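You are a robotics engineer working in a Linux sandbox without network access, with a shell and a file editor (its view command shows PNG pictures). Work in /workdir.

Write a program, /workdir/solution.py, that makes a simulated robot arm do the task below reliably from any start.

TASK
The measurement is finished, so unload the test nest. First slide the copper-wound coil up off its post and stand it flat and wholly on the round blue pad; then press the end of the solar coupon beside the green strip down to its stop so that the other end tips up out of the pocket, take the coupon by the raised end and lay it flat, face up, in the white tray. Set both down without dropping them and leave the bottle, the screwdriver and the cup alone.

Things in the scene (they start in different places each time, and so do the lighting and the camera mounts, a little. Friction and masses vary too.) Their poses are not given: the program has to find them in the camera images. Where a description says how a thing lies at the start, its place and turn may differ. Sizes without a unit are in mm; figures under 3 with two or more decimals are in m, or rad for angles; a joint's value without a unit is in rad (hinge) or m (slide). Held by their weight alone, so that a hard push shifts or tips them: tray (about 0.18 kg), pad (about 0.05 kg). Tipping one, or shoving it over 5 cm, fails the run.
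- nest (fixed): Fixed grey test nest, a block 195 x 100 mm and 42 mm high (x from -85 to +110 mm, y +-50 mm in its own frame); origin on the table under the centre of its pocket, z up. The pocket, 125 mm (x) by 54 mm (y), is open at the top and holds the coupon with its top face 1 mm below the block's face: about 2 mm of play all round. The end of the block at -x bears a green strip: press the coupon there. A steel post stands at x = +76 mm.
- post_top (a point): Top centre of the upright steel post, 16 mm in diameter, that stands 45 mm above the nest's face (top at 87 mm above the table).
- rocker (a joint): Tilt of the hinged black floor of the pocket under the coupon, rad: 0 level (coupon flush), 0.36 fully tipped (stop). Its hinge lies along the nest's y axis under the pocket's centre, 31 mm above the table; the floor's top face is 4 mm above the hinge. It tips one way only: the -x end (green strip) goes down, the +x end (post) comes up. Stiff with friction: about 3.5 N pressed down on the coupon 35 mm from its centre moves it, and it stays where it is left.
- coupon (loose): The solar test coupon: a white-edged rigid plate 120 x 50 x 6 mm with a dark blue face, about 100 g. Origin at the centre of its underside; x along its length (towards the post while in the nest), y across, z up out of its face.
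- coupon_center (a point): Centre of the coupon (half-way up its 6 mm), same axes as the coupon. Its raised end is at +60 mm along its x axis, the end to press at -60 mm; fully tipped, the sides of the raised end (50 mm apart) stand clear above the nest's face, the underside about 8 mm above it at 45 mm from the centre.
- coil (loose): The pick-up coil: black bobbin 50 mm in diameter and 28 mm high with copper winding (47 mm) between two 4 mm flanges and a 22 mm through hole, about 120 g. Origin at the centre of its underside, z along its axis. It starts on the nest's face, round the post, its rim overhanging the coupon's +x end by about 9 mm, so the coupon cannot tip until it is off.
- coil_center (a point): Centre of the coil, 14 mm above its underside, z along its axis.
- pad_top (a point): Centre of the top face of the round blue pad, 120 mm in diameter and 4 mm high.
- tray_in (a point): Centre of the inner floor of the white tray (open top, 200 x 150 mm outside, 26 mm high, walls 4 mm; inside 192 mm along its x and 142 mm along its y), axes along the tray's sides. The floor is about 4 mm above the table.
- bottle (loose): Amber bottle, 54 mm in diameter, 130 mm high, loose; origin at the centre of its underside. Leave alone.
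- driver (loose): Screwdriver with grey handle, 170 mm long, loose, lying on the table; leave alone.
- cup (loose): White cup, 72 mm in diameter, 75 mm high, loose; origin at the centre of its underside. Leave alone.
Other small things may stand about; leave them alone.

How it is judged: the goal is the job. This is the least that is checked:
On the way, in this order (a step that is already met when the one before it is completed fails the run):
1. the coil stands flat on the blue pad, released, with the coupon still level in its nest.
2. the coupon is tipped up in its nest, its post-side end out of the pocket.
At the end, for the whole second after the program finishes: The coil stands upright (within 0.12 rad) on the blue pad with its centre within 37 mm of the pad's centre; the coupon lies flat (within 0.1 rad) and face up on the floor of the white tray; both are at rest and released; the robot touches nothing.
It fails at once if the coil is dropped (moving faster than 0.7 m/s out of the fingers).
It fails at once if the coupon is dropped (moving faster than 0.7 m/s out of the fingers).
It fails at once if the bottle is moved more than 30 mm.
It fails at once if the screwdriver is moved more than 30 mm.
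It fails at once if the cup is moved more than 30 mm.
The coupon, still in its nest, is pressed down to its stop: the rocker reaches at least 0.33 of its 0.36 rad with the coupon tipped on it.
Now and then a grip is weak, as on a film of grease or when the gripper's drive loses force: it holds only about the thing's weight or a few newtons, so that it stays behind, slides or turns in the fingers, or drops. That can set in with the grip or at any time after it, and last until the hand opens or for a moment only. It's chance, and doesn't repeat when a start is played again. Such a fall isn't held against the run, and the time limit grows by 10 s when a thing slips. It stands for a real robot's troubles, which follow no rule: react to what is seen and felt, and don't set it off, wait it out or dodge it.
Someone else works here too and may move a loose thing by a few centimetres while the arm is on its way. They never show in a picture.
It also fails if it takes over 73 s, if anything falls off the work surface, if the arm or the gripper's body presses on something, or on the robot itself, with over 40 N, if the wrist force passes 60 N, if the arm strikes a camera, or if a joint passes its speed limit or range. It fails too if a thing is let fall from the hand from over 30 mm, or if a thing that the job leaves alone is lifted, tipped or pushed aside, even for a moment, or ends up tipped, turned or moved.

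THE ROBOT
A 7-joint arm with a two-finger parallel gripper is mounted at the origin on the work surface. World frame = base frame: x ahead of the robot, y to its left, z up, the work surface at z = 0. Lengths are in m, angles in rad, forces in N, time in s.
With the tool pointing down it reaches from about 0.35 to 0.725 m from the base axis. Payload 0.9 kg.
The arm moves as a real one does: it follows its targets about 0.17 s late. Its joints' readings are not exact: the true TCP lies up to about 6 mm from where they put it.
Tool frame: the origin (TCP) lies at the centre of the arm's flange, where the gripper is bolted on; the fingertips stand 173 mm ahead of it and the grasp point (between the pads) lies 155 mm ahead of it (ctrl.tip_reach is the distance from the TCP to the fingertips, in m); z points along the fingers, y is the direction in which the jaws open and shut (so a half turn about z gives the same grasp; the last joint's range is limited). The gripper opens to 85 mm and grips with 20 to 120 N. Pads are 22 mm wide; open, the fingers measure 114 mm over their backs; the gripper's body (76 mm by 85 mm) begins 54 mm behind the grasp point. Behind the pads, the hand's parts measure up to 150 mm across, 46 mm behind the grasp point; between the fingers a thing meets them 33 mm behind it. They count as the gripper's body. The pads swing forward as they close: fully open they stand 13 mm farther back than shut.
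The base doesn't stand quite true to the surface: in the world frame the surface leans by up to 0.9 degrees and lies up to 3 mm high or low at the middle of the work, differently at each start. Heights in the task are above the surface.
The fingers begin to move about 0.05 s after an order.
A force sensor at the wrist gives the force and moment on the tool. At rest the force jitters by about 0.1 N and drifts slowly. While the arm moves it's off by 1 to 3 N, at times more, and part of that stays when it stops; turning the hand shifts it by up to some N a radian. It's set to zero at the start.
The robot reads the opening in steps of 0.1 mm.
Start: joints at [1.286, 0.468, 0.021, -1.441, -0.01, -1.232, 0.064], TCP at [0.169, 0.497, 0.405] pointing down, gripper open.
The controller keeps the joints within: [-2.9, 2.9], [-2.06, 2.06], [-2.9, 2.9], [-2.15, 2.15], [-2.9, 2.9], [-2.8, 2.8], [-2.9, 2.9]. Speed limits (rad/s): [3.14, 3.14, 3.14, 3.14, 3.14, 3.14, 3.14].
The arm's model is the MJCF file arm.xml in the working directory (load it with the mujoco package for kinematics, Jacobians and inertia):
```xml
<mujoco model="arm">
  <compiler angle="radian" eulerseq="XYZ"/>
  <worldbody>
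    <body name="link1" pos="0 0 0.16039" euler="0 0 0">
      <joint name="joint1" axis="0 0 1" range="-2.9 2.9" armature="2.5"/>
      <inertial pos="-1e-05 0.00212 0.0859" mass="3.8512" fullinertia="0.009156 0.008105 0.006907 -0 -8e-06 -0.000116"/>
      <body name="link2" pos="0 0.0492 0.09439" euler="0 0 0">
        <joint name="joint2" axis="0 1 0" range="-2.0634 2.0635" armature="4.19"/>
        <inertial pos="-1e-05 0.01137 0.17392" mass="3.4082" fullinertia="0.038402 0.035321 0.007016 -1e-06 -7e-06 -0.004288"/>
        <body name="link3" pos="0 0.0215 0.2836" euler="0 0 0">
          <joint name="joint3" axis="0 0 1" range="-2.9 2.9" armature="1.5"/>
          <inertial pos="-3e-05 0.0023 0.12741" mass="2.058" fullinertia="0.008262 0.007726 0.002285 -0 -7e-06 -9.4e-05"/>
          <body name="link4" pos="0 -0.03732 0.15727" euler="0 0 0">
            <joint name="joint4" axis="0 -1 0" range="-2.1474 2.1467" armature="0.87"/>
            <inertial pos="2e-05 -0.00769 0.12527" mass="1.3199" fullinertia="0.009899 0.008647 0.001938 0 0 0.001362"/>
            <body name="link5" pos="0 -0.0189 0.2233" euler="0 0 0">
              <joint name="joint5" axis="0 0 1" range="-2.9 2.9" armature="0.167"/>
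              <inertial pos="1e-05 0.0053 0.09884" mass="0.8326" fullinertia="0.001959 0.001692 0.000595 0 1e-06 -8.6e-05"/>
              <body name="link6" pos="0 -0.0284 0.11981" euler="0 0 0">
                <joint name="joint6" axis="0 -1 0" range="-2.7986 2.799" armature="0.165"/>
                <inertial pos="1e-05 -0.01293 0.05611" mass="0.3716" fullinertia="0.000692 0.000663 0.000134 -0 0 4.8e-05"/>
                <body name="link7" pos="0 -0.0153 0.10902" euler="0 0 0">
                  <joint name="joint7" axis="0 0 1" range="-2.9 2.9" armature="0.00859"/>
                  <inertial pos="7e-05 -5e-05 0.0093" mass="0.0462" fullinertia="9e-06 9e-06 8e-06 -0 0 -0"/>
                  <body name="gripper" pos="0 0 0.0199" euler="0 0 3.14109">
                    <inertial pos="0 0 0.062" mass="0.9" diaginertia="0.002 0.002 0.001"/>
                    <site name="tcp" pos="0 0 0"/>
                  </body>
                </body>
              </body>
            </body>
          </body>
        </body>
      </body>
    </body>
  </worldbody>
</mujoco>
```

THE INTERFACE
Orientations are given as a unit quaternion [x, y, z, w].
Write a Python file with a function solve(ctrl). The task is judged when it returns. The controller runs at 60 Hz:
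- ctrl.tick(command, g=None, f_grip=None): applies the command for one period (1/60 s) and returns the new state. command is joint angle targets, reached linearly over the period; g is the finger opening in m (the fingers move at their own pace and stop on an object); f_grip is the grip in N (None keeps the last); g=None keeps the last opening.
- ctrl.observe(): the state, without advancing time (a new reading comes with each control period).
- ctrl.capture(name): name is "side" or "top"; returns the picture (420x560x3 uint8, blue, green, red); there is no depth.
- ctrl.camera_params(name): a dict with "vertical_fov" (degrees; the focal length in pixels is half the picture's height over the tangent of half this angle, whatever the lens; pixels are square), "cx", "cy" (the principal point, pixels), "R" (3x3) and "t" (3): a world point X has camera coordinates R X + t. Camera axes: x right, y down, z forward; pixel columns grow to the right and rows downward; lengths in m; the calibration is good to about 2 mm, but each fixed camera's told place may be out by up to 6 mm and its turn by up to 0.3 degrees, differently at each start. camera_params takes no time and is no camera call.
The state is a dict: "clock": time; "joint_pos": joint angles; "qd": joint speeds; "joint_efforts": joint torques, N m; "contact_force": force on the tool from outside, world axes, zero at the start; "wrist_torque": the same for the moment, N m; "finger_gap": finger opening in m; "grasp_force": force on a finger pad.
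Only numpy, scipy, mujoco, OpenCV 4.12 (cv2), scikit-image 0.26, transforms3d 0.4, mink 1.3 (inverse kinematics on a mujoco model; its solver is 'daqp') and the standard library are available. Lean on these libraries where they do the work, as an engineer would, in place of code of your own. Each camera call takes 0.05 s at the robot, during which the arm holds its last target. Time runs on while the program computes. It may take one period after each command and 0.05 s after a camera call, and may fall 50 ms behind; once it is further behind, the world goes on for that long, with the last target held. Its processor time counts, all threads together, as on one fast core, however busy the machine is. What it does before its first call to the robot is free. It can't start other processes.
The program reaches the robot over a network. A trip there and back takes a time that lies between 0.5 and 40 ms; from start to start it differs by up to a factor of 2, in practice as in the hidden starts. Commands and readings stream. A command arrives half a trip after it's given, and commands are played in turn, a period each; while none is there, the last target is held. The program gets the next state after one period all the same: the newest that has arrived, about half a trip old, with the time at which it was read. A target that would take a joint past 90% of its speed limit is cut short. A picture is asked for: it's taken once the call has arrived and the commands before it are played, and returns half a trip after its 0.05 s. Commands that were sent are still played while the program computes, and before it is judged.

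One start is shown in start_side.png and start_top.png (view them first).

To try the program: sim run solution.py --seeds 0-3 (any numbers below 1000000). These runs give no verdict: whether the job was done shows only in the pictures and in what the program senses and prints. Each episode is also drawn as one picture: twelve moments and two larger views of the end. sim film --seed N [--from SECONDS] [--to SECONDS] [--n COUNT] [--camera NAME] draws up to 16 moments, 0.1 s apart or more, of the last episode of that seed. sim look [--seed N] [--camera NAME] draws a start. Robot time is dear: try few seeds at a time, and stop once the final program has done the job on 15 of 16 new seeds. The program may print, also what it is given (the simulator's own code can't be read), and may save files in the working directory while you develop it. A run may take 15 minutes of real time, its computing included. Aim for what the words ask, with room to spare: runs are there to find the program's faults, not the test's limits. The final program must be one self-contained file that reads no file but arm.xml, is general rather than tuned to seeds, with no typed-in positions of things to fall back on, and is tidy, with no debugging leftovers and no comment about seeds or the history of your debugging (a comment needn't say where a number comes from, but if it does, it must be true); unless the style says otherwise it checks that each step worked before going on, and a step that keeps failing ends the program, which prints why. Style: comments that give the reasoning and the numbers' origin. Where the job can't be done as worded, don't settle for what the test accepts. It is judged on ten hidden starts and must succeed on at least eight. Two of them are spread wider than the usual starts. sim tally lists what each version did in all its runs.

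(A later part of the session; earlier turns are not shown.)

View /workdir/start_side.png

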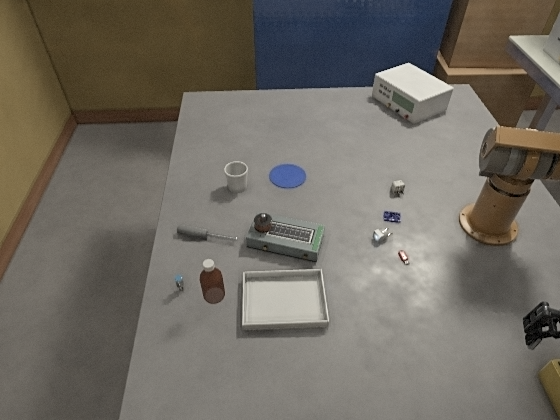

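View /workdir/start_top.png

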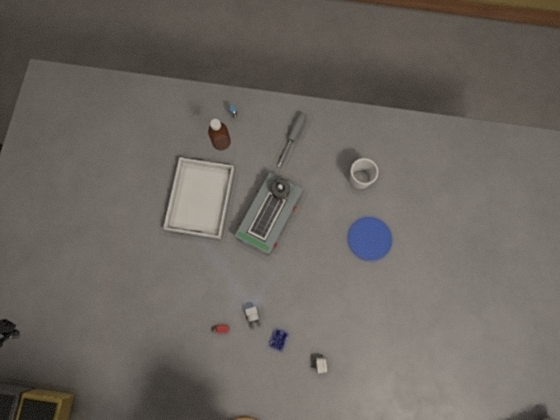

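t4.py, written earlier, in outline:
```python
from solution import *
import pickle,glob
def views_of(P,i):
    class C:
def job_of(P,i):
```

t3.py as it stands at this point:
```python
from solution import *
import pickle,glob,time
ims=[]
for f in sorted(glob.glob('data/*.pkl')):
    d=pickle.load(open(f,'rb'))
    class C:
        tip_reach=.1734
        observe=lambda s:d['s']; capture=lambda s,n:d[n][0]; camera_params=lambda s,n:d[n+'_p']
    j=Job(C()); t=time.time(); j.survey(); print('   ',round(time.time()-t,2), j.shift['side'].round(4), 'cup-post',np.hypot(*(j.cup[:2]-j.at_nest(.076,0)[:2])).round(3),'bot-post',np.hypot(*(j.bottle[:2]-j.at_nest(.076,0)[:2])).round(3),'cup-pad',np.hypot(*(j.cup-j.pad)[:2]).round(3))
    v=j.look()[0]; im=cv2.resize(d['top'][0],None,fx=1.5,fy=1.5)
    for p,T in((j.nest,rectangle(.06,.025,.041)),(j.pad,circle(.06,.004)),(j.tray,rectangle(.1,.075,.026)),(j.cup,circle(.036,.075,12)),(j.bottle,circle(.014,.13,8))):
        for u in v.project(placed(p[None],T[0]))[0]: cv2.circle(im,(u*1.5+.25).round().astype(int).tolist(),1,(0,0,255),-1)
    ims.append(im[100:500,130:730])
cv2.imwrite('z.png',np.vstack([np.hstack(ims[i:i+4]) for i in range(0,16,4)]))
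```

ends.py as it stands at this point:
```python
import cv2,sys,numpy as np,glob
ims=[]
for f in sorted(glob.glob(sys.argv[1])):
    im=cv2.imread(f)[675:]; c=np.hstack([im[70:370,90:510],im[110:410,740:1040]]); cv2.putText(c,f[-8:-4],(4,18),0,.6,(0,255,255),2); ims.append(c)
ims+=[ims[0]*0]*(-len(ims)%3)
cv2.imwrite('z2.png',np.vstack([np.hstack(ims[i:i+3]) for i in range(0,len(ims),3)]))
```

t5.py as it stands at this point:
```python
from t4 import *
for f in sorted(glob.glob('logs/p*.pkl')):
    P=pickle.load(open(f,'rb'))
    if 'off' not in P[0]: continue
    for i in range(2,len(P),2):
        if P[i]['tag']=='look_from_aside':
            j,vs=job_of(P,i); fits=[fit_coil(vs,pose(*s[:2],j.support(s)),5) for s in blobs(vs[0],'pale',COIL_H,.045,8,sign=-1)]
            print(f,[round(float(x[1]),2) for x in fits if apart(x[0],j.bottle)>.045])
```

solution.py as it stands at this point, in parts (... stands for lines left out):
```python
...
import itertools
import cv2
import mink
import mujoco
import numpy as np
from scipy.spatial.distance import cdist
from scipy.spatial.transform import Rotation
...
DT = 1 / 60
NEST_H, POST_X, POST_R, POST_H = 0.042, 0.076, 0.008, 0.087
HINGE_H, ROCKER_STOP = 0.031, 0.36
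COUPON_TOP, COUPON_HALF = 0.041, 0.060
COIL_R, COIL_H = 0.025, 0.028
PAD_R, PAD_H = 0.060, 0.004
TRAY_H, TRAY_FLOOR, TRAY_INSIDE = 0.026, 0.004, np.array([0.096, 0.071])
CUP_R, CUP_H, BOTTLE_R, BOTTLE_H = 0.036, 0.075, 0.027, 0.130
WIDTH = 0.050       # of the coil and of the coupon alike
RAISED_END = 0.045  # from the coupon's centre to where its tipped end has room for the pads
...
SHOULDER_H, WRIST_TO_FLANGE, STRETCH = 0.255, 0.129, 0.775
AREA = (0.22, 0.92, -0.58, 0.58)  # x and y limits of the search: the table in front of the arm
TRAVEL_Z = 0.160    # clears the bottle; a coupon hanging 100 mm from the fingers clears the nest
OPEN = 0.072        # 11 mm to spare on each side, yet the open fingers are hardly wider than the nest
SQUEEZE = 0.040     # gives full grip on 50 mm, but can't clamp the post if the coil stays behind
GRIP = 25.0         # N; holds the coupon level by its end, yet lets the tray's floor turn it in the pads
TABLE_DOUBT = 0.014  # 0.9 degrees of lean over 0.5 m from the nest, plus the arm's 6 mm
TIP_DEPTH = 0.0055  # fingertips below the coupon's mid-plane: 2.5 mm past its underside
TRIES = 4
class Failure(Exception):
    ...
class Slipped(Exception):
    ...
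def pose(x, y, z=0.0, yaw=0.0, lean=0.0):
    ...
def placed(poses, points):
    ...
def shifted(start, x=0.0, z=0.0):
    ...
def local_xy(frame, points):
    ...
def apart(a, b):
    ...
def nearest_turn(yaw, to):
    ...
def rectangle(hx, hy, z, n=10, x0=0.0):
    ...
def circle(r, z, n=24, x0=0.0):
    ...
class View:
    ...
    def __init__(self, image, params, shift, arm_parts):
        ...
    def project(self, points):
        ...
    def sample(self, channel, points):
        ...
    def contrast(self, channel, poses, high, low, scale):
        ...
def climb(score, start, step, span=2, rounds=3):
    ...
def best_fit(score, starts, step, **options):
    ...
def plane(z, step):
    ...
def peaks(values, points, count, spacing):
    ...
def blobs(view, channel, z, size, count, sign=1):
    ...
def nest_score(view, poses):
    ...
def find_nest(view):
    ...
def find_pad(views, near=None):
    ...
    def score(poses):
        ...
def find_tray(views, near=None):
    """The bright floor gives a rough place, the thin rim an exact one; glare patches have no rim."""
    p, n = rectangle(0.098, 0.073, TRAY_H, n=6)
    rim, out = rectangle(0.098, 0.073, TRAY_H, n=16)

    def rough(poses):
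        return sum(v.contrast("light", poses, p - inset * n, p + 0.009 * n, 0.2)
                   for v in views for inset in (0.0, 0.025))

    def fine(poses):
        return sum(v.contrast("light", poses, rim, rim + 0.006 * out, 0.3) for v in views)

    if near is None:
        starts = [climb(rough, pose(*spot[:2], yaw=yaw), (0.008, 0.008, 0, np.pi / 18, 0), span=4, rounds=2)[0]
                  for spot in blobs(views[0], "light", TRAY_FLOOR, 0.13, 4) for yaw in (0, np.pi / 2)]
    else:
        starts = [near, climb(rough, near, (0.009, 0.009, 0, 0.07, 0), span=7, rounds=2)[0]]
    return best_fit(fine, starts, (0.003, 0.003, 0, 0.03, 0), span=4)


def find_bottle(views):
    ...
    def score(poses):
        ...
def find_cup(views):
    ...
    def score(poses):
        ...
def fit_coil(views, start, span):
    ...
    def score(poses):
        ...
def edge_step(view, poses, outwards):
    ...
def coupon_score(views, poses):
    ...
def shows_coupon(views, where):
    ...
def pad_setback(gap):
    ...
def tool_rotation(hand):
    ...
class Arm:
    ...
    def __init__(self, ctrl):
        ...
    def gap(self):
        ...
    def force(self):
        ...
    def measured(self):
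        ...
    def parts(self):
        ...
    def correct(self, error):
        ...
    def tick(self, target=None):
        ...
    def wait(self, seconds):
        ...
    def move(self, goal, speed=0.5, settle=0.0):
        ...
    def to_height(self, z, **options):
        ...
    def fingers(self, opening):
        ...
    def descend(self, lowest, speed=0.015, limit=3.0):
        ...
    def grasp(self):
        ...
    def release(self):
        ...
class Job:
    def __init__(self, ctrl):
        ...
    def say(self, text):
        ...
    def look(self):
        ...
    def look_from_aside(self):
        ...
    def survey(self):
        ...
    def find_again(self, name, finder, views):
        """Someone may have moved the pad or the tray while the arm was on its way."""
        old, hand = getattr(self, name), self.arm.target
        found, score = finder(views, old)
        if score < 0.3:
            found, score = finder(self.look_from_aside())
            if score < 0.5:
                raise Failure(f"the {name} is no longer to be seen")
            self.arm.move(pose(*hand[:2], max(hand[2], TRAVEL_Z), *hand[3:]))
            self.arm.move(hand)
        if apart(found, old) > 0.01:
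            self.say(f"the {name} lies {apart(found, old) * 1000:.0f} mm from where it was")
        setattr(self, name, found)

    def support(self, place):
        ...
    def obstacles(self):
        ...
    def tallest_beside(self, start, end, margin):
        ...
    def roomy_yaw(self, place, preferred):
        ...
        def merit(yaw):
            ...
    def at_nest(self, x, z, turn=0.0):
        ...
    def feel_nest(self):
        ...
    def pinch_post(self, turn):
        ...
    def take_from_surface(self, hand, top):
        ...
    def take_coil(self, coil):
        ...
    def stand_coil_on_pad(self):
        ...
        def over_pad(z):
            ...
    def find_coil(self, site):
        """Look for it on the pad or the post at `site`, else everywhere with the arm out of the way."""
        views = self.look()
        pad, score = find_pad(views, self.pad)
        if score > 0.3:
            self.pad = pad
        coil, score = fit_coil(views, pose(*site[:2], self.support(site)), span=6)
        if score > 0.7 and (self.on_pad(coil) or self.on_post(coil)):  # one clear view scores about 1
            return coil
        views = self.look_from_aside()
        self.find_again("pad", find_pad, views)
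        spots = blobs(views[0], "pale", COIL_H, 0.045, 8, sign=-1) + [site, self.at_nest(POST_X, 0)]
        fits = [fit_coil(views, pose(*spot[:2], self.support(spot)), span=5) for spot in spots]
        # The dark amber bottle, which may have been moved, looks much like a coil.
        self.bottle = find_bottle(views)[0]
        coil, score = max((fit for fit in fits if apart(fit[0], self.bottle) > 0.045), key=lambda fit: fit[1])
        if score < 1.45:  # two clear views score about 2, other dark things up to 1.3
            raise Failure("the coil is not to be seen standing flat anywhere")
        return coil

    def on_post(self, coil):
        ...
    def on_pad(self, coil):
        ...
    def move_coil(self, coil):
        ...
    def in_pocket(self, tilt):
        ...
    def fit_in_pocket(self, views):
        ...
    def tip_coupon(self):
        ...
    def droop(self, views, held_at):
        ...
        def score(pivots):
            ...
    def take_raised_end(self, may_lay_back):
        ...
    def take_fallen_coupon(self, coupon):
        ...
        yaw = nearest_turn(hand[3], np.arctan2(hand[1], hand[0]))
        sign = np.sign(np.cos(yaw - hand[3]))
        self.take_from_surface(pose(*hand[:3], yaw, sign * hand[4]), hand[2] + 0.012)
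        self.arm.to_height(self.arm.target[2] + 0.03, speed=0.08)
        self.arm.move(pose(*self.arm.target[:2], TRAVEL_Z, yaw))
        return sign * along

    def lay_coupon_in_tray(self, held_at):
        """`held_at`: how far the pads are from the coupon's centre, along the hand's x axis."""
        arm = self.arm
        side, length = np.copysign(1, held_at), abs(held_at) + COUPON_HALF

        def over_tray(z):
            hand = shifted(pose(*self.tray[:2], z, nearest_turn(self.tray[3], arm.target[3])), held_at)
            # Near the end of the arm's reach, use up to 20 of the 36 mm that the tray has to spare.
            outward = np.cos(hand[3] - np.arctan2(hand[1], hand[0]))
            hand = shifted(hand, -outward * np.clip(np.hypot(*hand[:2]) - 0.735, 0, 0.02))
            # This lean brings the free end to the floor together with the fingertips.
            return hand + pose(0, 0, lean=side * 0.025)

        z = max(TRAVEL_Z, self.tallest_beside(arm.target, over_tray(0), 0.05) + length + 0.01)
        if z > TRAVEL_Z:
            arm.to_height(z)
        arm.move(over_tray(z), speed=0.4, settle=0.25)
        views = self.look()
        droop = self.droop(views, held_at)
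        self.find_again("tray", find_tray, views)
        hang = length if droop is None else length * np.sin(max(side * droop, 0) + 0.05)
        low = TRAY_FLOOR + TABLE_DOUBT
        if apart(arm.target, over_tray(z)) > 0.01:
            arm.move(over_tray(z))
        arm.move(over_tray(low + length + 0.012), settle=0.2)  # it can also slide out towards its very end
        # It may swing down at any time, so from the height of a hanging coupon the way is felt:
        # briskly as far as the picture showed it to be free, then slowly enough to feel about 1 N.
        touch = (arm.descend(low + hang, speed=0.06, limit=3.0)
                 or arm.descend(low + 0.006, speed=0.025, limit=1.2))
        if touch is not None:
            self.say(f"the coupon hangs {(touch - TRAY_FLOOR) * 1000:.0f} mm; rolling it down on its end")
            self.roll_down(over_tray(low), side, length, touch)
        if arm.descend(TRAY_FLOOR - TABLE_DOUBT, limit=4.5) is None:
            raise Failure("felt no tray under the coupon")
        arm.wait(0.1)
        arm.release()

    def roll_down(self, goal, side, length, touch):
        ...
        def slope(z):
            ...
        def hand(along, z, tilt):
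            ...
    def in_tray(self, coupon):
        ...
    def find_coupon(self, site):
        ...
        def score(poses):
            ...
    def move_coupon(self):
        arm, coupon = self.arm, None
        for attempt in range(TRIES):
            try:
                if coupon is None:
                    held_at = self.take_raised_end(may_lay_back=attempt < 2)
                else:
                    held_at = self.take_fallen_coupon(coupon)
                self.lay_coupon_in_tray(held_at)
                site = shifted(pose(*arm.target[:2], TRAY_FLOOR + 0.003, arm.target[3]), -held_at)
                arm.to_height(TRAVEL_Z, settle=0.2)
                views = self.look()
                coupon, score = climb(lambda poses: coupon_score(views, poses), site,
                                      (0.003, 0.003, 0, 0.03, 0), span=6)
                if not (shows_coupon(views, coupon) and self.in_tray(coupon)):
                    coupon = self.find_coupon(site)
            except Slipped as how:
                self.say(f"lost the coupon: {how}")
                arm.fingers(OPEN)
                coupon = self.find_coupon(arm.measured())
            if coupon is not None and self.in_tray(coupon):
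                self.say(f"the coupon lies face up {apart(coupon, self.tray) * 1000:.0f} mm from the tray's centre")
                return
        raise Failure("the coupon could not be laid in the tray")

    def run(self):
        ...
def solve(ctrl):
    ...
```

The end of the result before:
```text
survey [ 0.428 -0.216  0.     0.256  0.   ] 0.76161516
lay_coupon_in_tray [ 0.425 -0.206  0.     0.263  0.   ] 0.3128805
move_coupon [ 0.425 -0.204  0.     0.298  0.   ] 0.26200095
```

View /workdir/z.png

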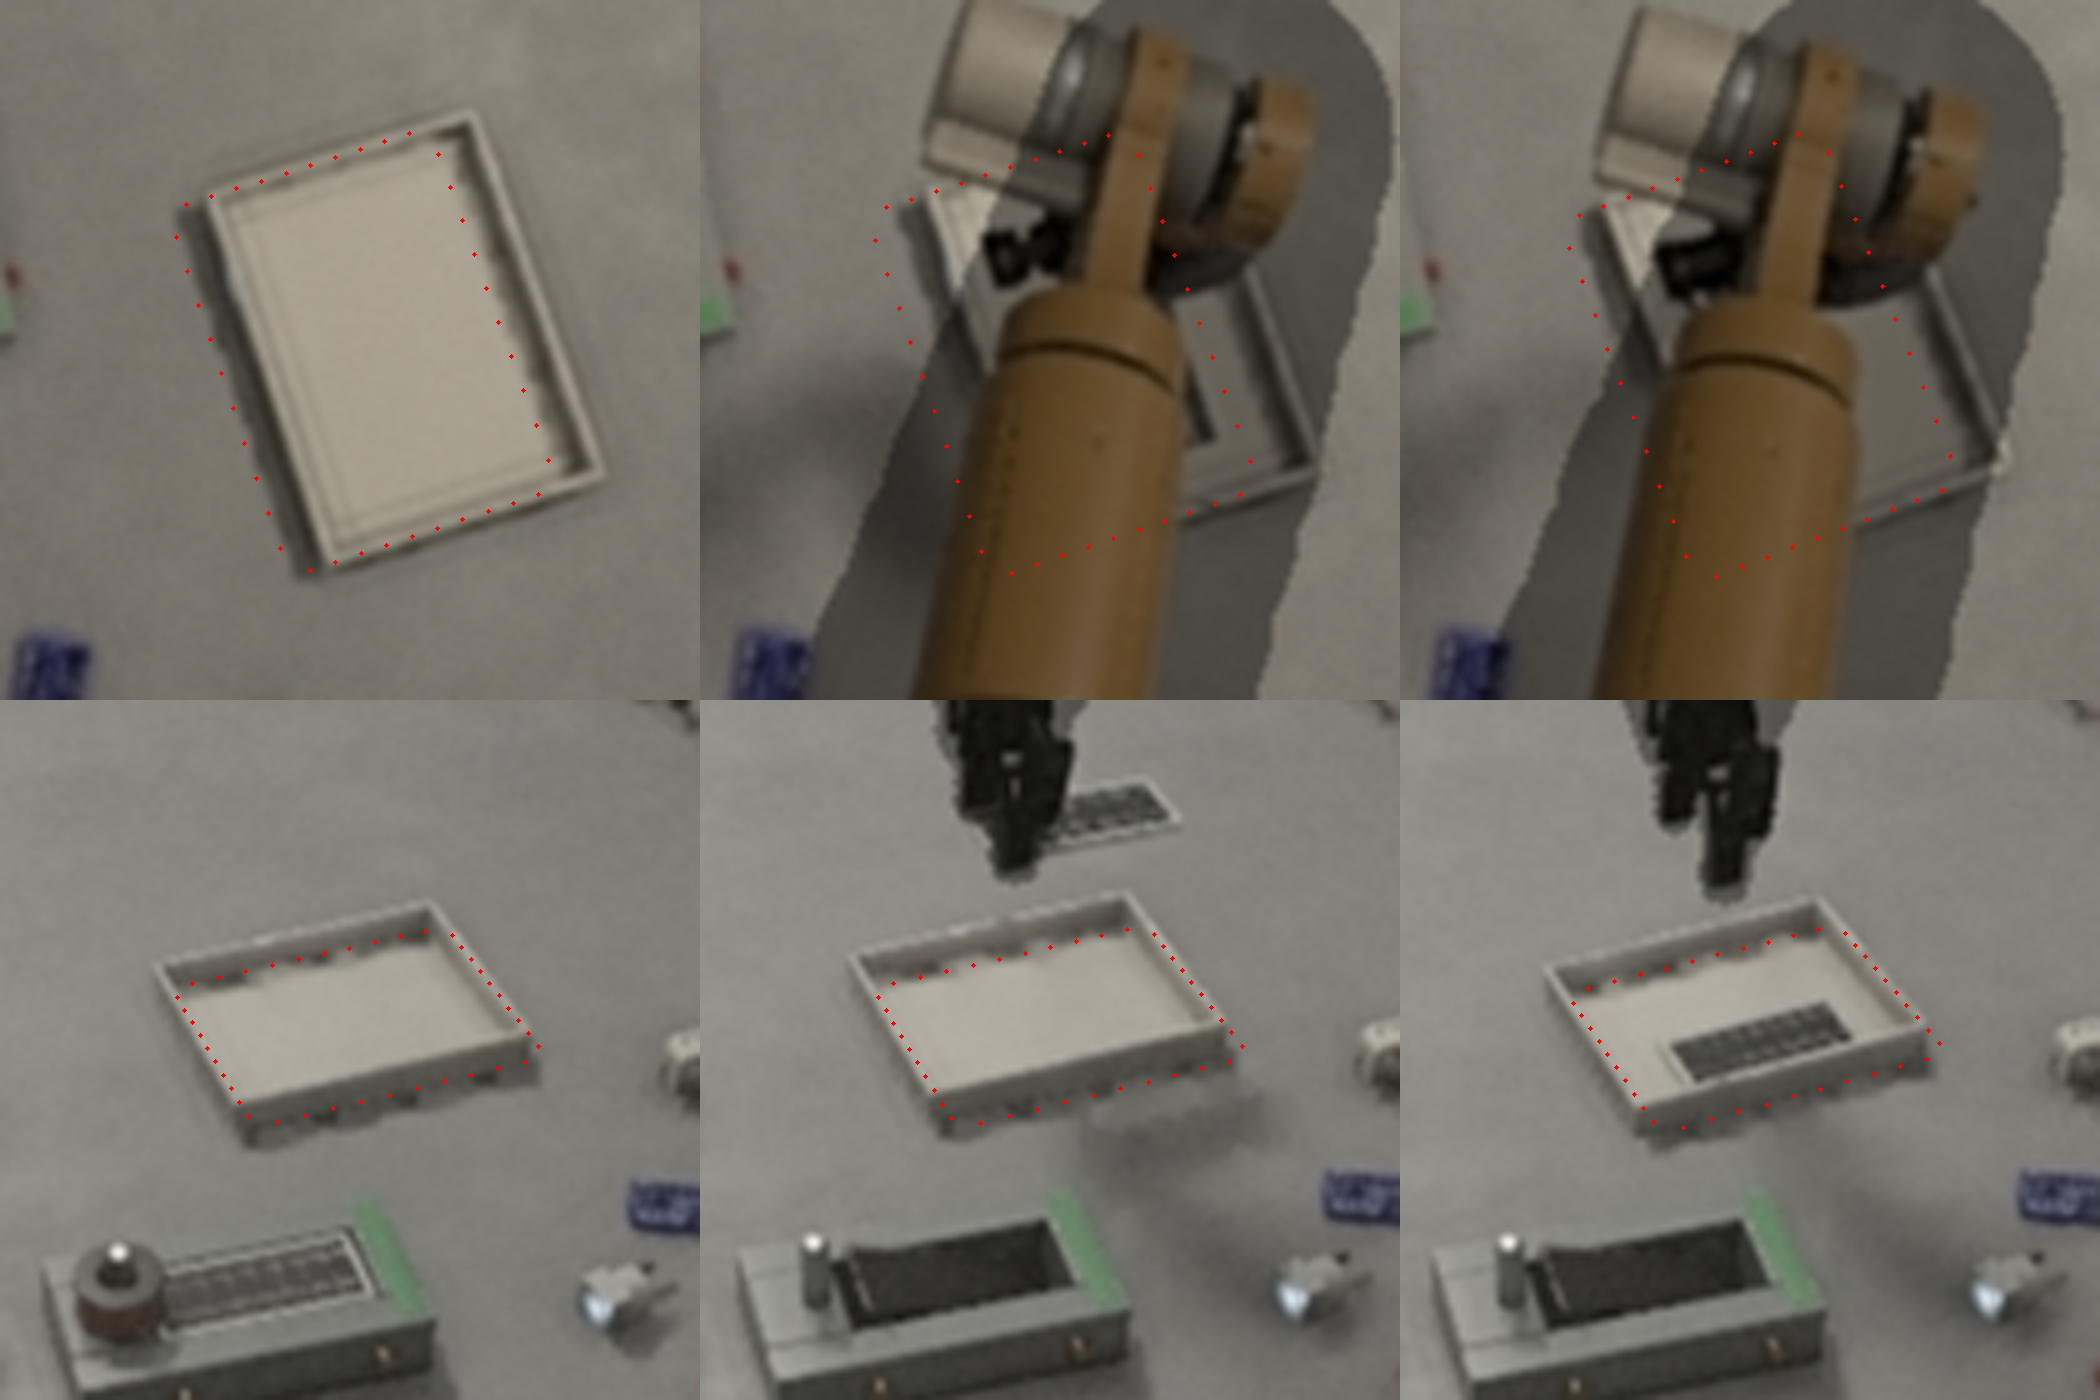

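```bash
cd /workdir; cp solution.py v2.py; python - <<'E'
s=open('solution.py').read()
a='''    return best_fit(fine, starts, (0.003, 0.003, 0, 0.03, 0), span=4)
'''
b='''    best, _ = best_fit(fine, starts, (0.003, 0.003, 0, 0.03, 0), span=4, rounds=2)
    # The foot of a shaded wall passes for the rim, up to 30 mm off, so search widely for a better fit.
    return climb(fine, best, (0.004, 0.004, 0, 0.018, 0), span=10)
'''
assert a in s; s=s.replace(a,b)
a='''        found, score = finder(views, old)
        if score < 0.3:'''
assert a in s; s=s.replace(a,a.replace("0.3:","0.4:  # too much of it is hidden"))
s=s.replace("        if score > 0.3:\n            self.pad","        if score > 0.4:\n            self.pad").replace("            if score < 0.5:\n","            if score < 0.65:\n")
s=s.replace('''                coupon, score = climb(lambda poses: coupon_score(views, poses), site,
                                      (0.003, 0.003, 0, 0.03, 0), span=6)''','''                coupon, _ = climb(lambda poses: coupon_score(views, poses), site, (0.003, 0.003, 0, 0.03, 0), span=6)''')
open('solution.py','w').write(s)
E
cat > t7.py <<'E'
from t4 import *
import v2,time
R=[]
for f in sorted(glob.glob('logs/p*.pkl')):
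    P=pickle.load(open(f,'rb'))
    if 'off' not in P[0]: continue
    vs=[View(P[k]['im'],P[k]['p'],P[2+k]['shift'],[]) for k in (0,1)]; t0=time.time(); t,s=find_tray(vs); t0=time.time()-t0; to,so=v2.find_tray(vs); row='%s survey %.2f (old %.2f, %2.0fmm) %.2fs'%(f[6:11],s,so,apart(t,to)*1e3,t0)
    i=[i for i in range(0,len(P),2) if P[i]['tag']=='lay_coupon_in_tray']
    if i:
        j,hv=job_of(P,i[0]); t0=time.time(); h,sh=find_tray(hv,t); t0=time.time()-t0; worst=0
        for d in ((.04,0,.1),(-.04,0,0),(0,.04,-.1),(0,-.04,0),(.03,.03,0),(-.025,.025,0)):
            worst=max(worst,apart(find_tray(hv,t+pose(d[0],d[1],0,d[2]))[0],h))
        row+=' hover %.2f %2.0fmm %.2fs; from moved start worst %.0fmm'%(sh,apart(h,t)*1e3,t0,worst*1e3)
    print(row)
E
python t7.py; python t3.py 2>/dev/null | head -0
```

```text
01317 survey 1.37 (old 0.76, 25mm) 0.29s hover 0.65  2mm 0.18s; from moved start worst 1mm
04431 survey 1.53 (old 1.53,  0mm) 0.27s hover 0.86  1mm 0.17s; from moved start worst 0mm
06072 survey 1.73 (old 1.73,  0mm) 0.27s hover 1.24  0mm 0.17s; from moved start worst 0mm
12339 survey 1.51 (old 1.51,  0mm) 0.26s hover 0.75  1mm 0.18s; from moved start worst 0mm
12683 survey 1.65 (old 1.65,  0mm) 0.26s hover 1.15  1mm 0.16s; from moved start worst 0mm
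15522 survey 1.44 (old 1.45,  0mm) 0.24s hover 0.99 12mm 0.15s; from moved start worst 0mm
19770 survey 1.50 (old 1.50,  0mm) 0.24s hover 1.04  1mm 0.16s; from moved start worst 0mm
21134 survey 1.68 (old 1.68,  0mm) 0.24s hover 1.17  1mm 0.16s; from moved start worst 1mm
22474 survey 1.61 (old 1.61,  1mm) 0.29s hover 0.97  1mm 0.17s; from moved start worst 1mm
22755 survey 1.30 (old 1.30,  0mm) 0.27s hover 0.69  3mm 0.17s; from moved start worst 1mm
26247 survey 1.52 (old 1.52,  0mm) 0.27s hover 0.78  1mm 0.18s; from moved start worst 0mm
28426 survey 1.55 (old 1.55,  0mm) 0.25s hover 0.91  1mm 0.15s; from moved start worst 1mm
34519 survey 1.48 (old 1.48,  0mm) 0.25s hover 0.84  1mm 0.16s; from moved start worst 1mm
39201 survey 1.56 (old 1.56,  0mm) 0.25s hover 0.88  1mm 0.15s; from moved start worst 0mm
41038 survey 1.37 (old 1.37,  0mm) 0.24s hover 0.81  2mm 0.16s; from moved start worst 1mm
47752 survey 1.65 (old 1.65,  0mm) 0.25s hover 1.26  1mm 0.18s; from moved start worst 1mm
51733 survey 1.81 (old 1.81,  0mm) 0.25s hover 1.54  1mm 0.16s; from moved start worst 1mm
59531 survey 1.46 (old 1.46,  0mm) 0.26s hover 0.85  1mm 0.17s; from moved start worst 1mm
63283 survey 1.73 (old 1.73,  0mm) 0.26s hover 1.25  0mm 0.17s; from moved start worst 0mm
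64369 survey 1.62 (old 1.62,  0mm) 0.26s hover 0.95  0mm 0.17s; from moved start worst 73mm
68495 survey 1.46 (old 1.46,  0mm) 0.26s hover 0.98  1mm 0.16s; from moved start worst 1mm
70610 survey 1.71 (old 1.71,  1mm) 0.26s hover 1.35  0mm 0.17s; from moved start worst 1mm
76718 survey 1.51 (old 1.51,  0mm) 0.26s hover 0.92  1mm 0.18s; from moved start worst 0mm
80190 survey 1.41 (old 1.41,  0mm) 0.25s hover 0.75  3mm 0.17s; from moved start worst 1mm
85952 survey 1.52 (old 1.53,  0mm) 0.26s hover 1.14  1mm 0.16s; from moved start worst 1mm
87685 survey 1.68 (old 1.68,  0mm) 0.26s hover 0.78  1mm 0.18s; from moved start worst 0mm
88009 survey 1.58 (old 1.58,  1mm) 0.27s hover 0.79  1mm 0.16s; from moved start worst 1mm
89055 survey 1.59 (old 1.59,  0mm) 0.26s hover 1.05  1mm 0.17s; from moved start worst 13mm
90874 survey 1.67 (old 1.68,  0mm) 0.26s hover 1.17 10mm 0.17s; from moved start worst 1mm
```

```bash
cd /workdir; python - <<'E'
s=open('solution.py').read()
s=s.replace("starts = [near, climb(rough, near, (0.009, 0.009, 0, 0.07, 0), span=7, rounds=2)[0]]","starts = [climb(rough, near, (0.009, 0.009, 0, 0.07, 0), span=7, rounds=2)[0]]")
s=s.replace("    return climb(fine, best, (0.004, 0.004, 0, 0.018, 0), span=10)\n","    return best_fit(fine, [best] if near is None else [best, near], (0.004, 0.004, 0, 0.018, 0), span=10)\n")
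open('solution.py','w').write(s)
E
python t7.py | awk '{print $NF}' | sort | uniq -c; awk 'length>120' solution.py; grep -n 'DBG\|seed' solution.py; sim run solution.py --seeds 3000-3015 > out3.txt; grep -v 'drawn\|printed\|nest felt\|done' out3.txt | sed 's/(forces.*limit)//'; grep -c ' done' out3.txt; python ends.py 'pics/film_*_30??.png'
```

View /workdir/z2.png

```text
     24 0mm
      5 1mm
seed 3000: ran (42.38 s, 0.79 s of it while the program computed)
  peaks : {'wrist_N': 17.22, 'joint_speed': 0.57}; upsets: ['pad was moved 17 mm at 2.1 s']
     17.6 s  the pad lies 17 mm from where it was
     22.3 s  the coil stands 1 mm from the pad's centre
     27.9 s  the coupon is at its stop: 14.0 mm down under 10 N
     40.8 s  the coupon lies face up 4 mm from the tray's centre
seed 3001: ran (42.46 s, 0.83 s of it while the program computed)
  peaks : {'wrist_N': 16.1, 'joint_speed': 0.57}
     22.8 s  the coil stands 1 mm from the pad's centre
     28.0 s  the coupon is at its stop: 13.3 mm down under 11 N
     40.9 s  the coupon lies face up 0 mm from the tray's centre
seed 3002: ran (42.5 s, 0.86 s of it while the program computed)
  peaks : {'wrist_N': 15.64, 'joint_speed': 0.57}
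     22.1 s  the coil stands 4 mm from the pad's centre
     27.5 s  the coupon is at its stop: 13.8 mm down under 10 N
     40.9 s  the coupon lies face up 1 mm from the tray's centre
seed 3003: ran (40.53 s, 0.82 s of it while the program computed)
  peaks : {'wrist_N': 19.22, 'joint_speed': 0.57}
     21.1 s  the coil stands 3 mm from the pad's centre
     26.5 s  the coupon is at its stop: 12.6 mm down under 11 N
     39.0 s  the coupon lies face up 4 mm from the tray's centre
seed 3004: ran (43.21 s, 0.78 s of it while the program computed)
  peaks : {'wrist_N': 16.63, 'joint_speed': 0.57}
     22.3 s  the coil stands 2 mm from the pad's centre
     28.1 s  the coupon is at its stop: 13.4 mm down under 10 N
     41.6 s  the coupon lies face up 3 mm from the tray's centre
seed 3005: ran (42.23 s, 0.74 s of it while the program computed)
  peaks : {'wrist_N': 15.69, 'joint_speed': 0.57}; upsets: ['pad was moved 35 mm at 16.0 s']
     17.5 s  the pad lies 34 mm from where it was
     22.3 s  the coil stands 4 mm from the pad's centre
     27.7 s  the coupon is at its stop: 12.0 mm down under 10 N
     40.7 s  the coupon lies face up 2 mm from the tray's centre
seed 3006: ran (44.68 s, 0.74 s of it while the program computed)
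  peaks : {'wrist_N': 15.67, 'joint_speed': 0.57}; upsets: ['pad was moved 27 mm at 17.5 s']
     19.3 s  the pad lies 28 mm from where it was
     23.8 s  the coil stands 2 mm from the pad's centre
     30.0 s  the coupon is at its stop: 13.2 mm down under 10 N
     43.1 s  the coupon lies face up 3 mm from the tray's centre
seed 3007: ran (43.44 s, 0.76 s of it while the program computed)
  peaks : {'wrist_N': 19.44, 'joint_speed': 0.57}; upsets: ['pad was moved 22 mm at 3.3 s']
     16.3 s  the pad lies 21 mm from where it was
     21.1 s  the coil stands 4 mm from the pad's centre
     26.2 s  the coupon is at its stop: 12.7 mm down under 11 N
     33.5 s  the tray lies 10 mm from where it was
     41.9 s  the coupon lies face up 12 mm from the tray's centre
seed 3008: ran (41.03 s, 0.78 s of it while the program computed)
  peaks : {'wrist_N': 16.28, 'joint_speed': 0.57}; upsets: ['pad was moved 26 mm at 2.0 s']
     17.0 s  the pad lies 26 mm from where it was
     21.5 s  the coil stands 3 mm from the pad's centre
     26.9 s  the coupon is at its stop: 12.9 mm down under 10 N
     39.5 s  the coupon lies face up 5 mm from the tray's centre
seed 3009: ran (44.55 s, 0.74 s of it while the program computed)
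  peaks : {'wrist_N': 18.0, 'joint_speed': 0.57}; upsets: ['pad was moved 21 mm at 1.8 s']
     17.6 s  the pad lies 21 mm from where it was
     22.2 s  the coil stands 1 mm from the pad's centre
     27.7 s  the coupon is at its stop: 12.8 mm down under 10 N
     43.0 s  the coupon lies face up 4 mm from the tray's centre
seed 3010: ran (41.66 s, 0.77 s of it while the program computed)
  peaks : {'wrist_N': 20.57, 'joint_speed': 0.57}; upsets: ['pad was moved 18 mm at 12.6 s']
     16.7 s  the pad lies 17 mm from where it was
     21.0 s  the coil stands 1 mm from the pad's centre
     26.5 s  the coupon is at its stop: 12.8 mm down under 10 N
     40.1 s  the coupon lies face up 3 mm from the tray's centre
seed 3011: ran (43.01 s, 0.77 s of it while the program computed)
  peaks : {'wrist_N': 16.48, 'joint_speed': 0.57}; upsets: ['pad was moved 27 mm at 1.7 s']
     18.4 s  the pad lies 26 mm from where it was
     23.2 s  the coil stands 5 mm from the pad's centre
     29.0 s  the coupon is at its stop: 13.7 mm down under 10 N
     41.4 s  the coupon lies face up 4 mm from the tray's centre
seed 3012: ran (48.92 s, 0.78 s of it while the program computed)
  peaks : {'wrist_N': 15.71, 'joint_speed': 0.57}
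     22.3 s  the coil stands 1 mm from the pad's centre
     27.7 s  the coupon is at its stop: 12.5 mm down under 10 N
     34.1 s  lost the coupon: it turned in the fingers and was laid back
     47.3 s  the coupon lies face up 4 mm from the tray's centre
seed 3013: ran (41.73 s, 0.78 s of it while the program computed)
  peaks : {'wrist_N': 16.65, 'joint_speed': 0.57}
     21.4 s  the coil stands 2 mm from the pad's centre
     26.7 s  the coupon is at its stop: 11.8 mm down under 10 N
     40.1 s  the coupon lies face up 3 mm from the tray's centre
seed 3014: ran (41.71 s, 0.76 s of it while the program computed)
  peaks : {'wrist_N': 18.01, 'joint_speed': 0.57}; upsets: ['pad was moved 22 mm at 3.5 s']
     16.7 s  the pad lies 20 mm from where it was
     21.1 s  the coil stands 2 mm from the pad's centre
     26.3 s  the coupon is at its stop: 12.3 mm down under 11 N
     40.1 s  the coupon lies face up 2 mm from the tray's centre
seed 3015: ran (40.75 s, 0.77 s of it while the program computed)
  peaks : {'wrist_N': 17.18, 'joint_speed': 0.57}; upsets: ['pad was moved 17 mm at 1.8 s']
     16.5 s  the pad lies 16 mm from where it was
     20.9 s  the coil stands 2 mm from the pad's centre
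     26.1 s  the coupon is at its stop: 13.0 mm down under 10 N
     39.2 s  the coupon lies face up 5 mm from the tray's centre
16 run
16
```

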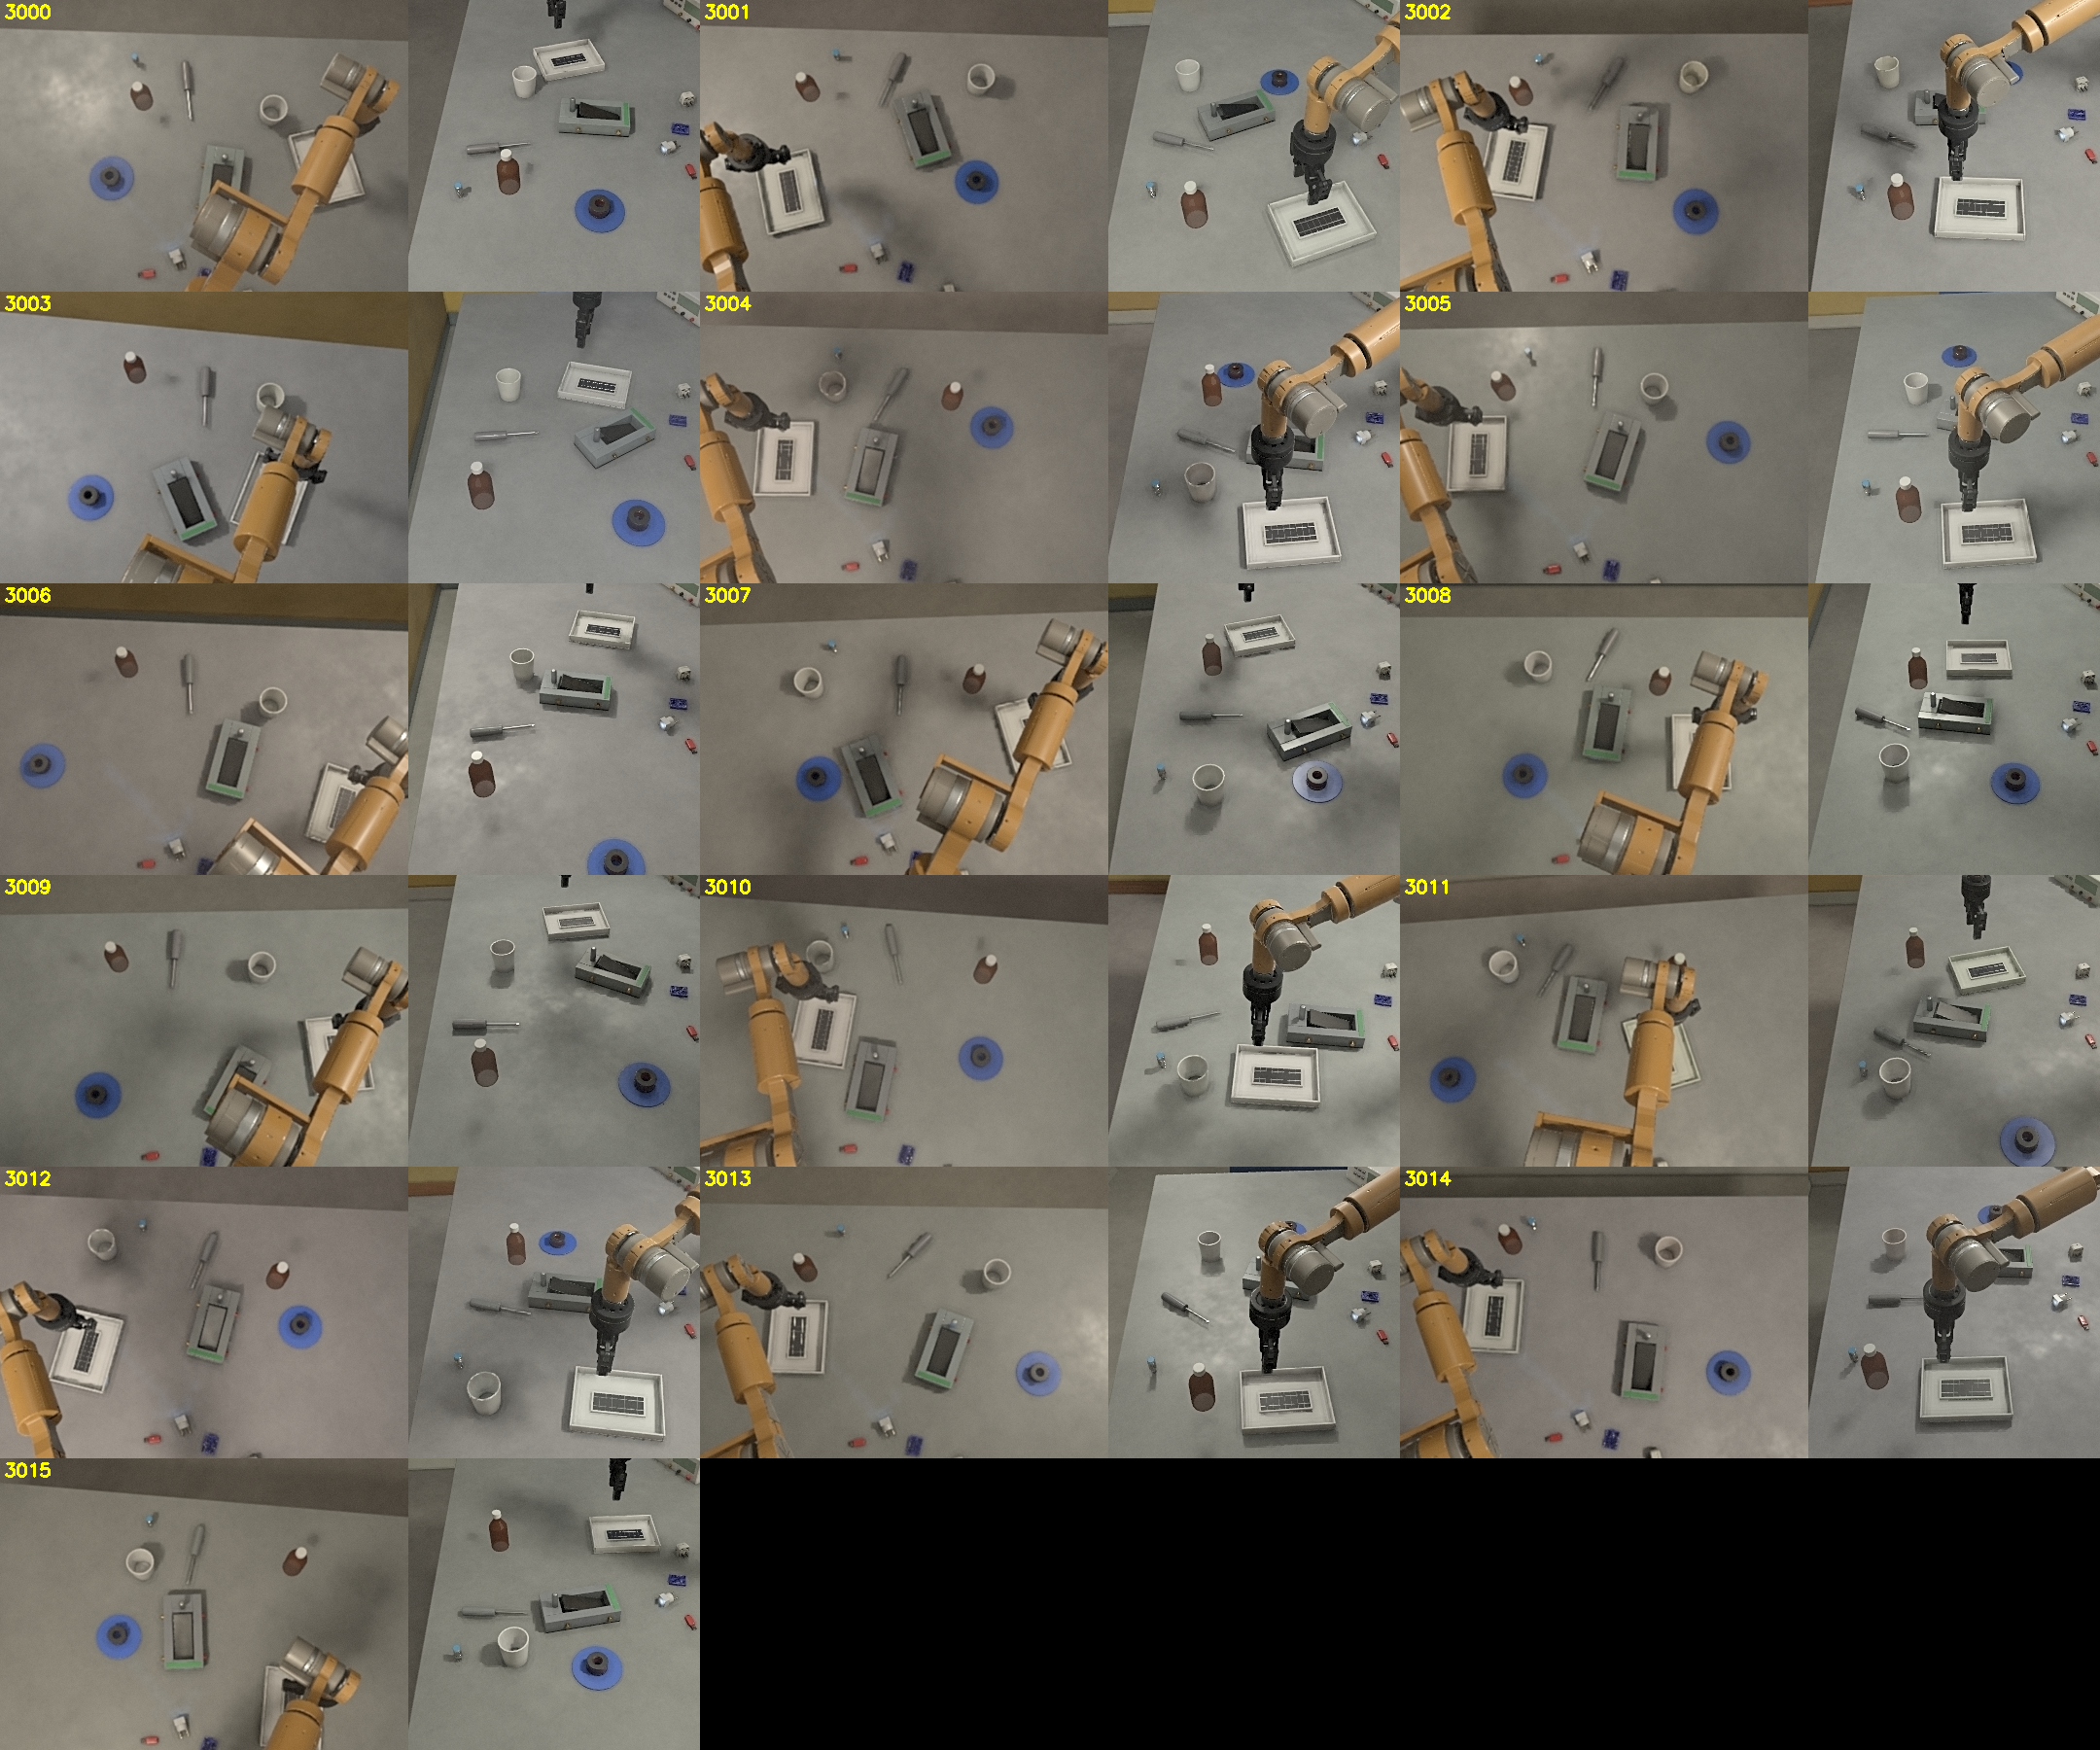

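```bash
cd /workdir; mkdir -p dev; for f in *.py *.txt *.json z*.png m_*.png data logs; do [ "$f" != solution.py ] && mv "$f" dev/; done; rm -rf __pycache__; ls; python -c "import ast;ast.parse(open('solution.py').read())"; sim tally
```

```text
arm.xml
dev
pics
solution.py
start_side.png
start_top.png
version 1, grab.py: 4 runs, on seeds 0-3; peak wrist force 0 N, highest fall 0 mm, largest shift of a thing to be left alone 0 mm
version 2, grab.py: 12 runs, on seeds 4-15; peak wrist force 0 N, highest fall 0 mm, largest shift of a thing to be left alone 0 mm
version 3, e1.py: 2 runs, on seeds 0-1; peak wrist force 21 N, highest fall 0 mm, largest shift of a thing to be left alone 0 mm
version 4, dev.py: 12 runs, on seeds 0-11; peak wrist force 27 N, highest fall 0 mm, largest shift of a thing to be left alone 0 mm
version 5, dev.py: 22 runs, on seeds 8,12-14,100-115,2002,2013; peak wrist force 23 N, highest fall 2 mm, largest shift of a thing to be left alone 0 mm
version 6, inj.py: 4 runs, on seeds 4-7; peak wrist force 24 N, highest fall 133 mm, largest shift of a thing to be left alone 0 mm
version 7, inj.py: 12 runs, on seeds 4-7,9-11; peak wrist force 29 N, highest fall 137 mm, largest shift of a thing to be left alone 0 mm
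version 8, solution.py: 16 runs, on seeds 2000-2015; peak wrist force 19 N, highest fall 0 mm, largest shift of a thing to be left alone 0 mm
version 9, solution.py as it stands: 16 runs, on seeds 3000-3015; peak wrist force 21 N, highest fall 0 mm, largest shift of a thing to be left alone 0 mm
```

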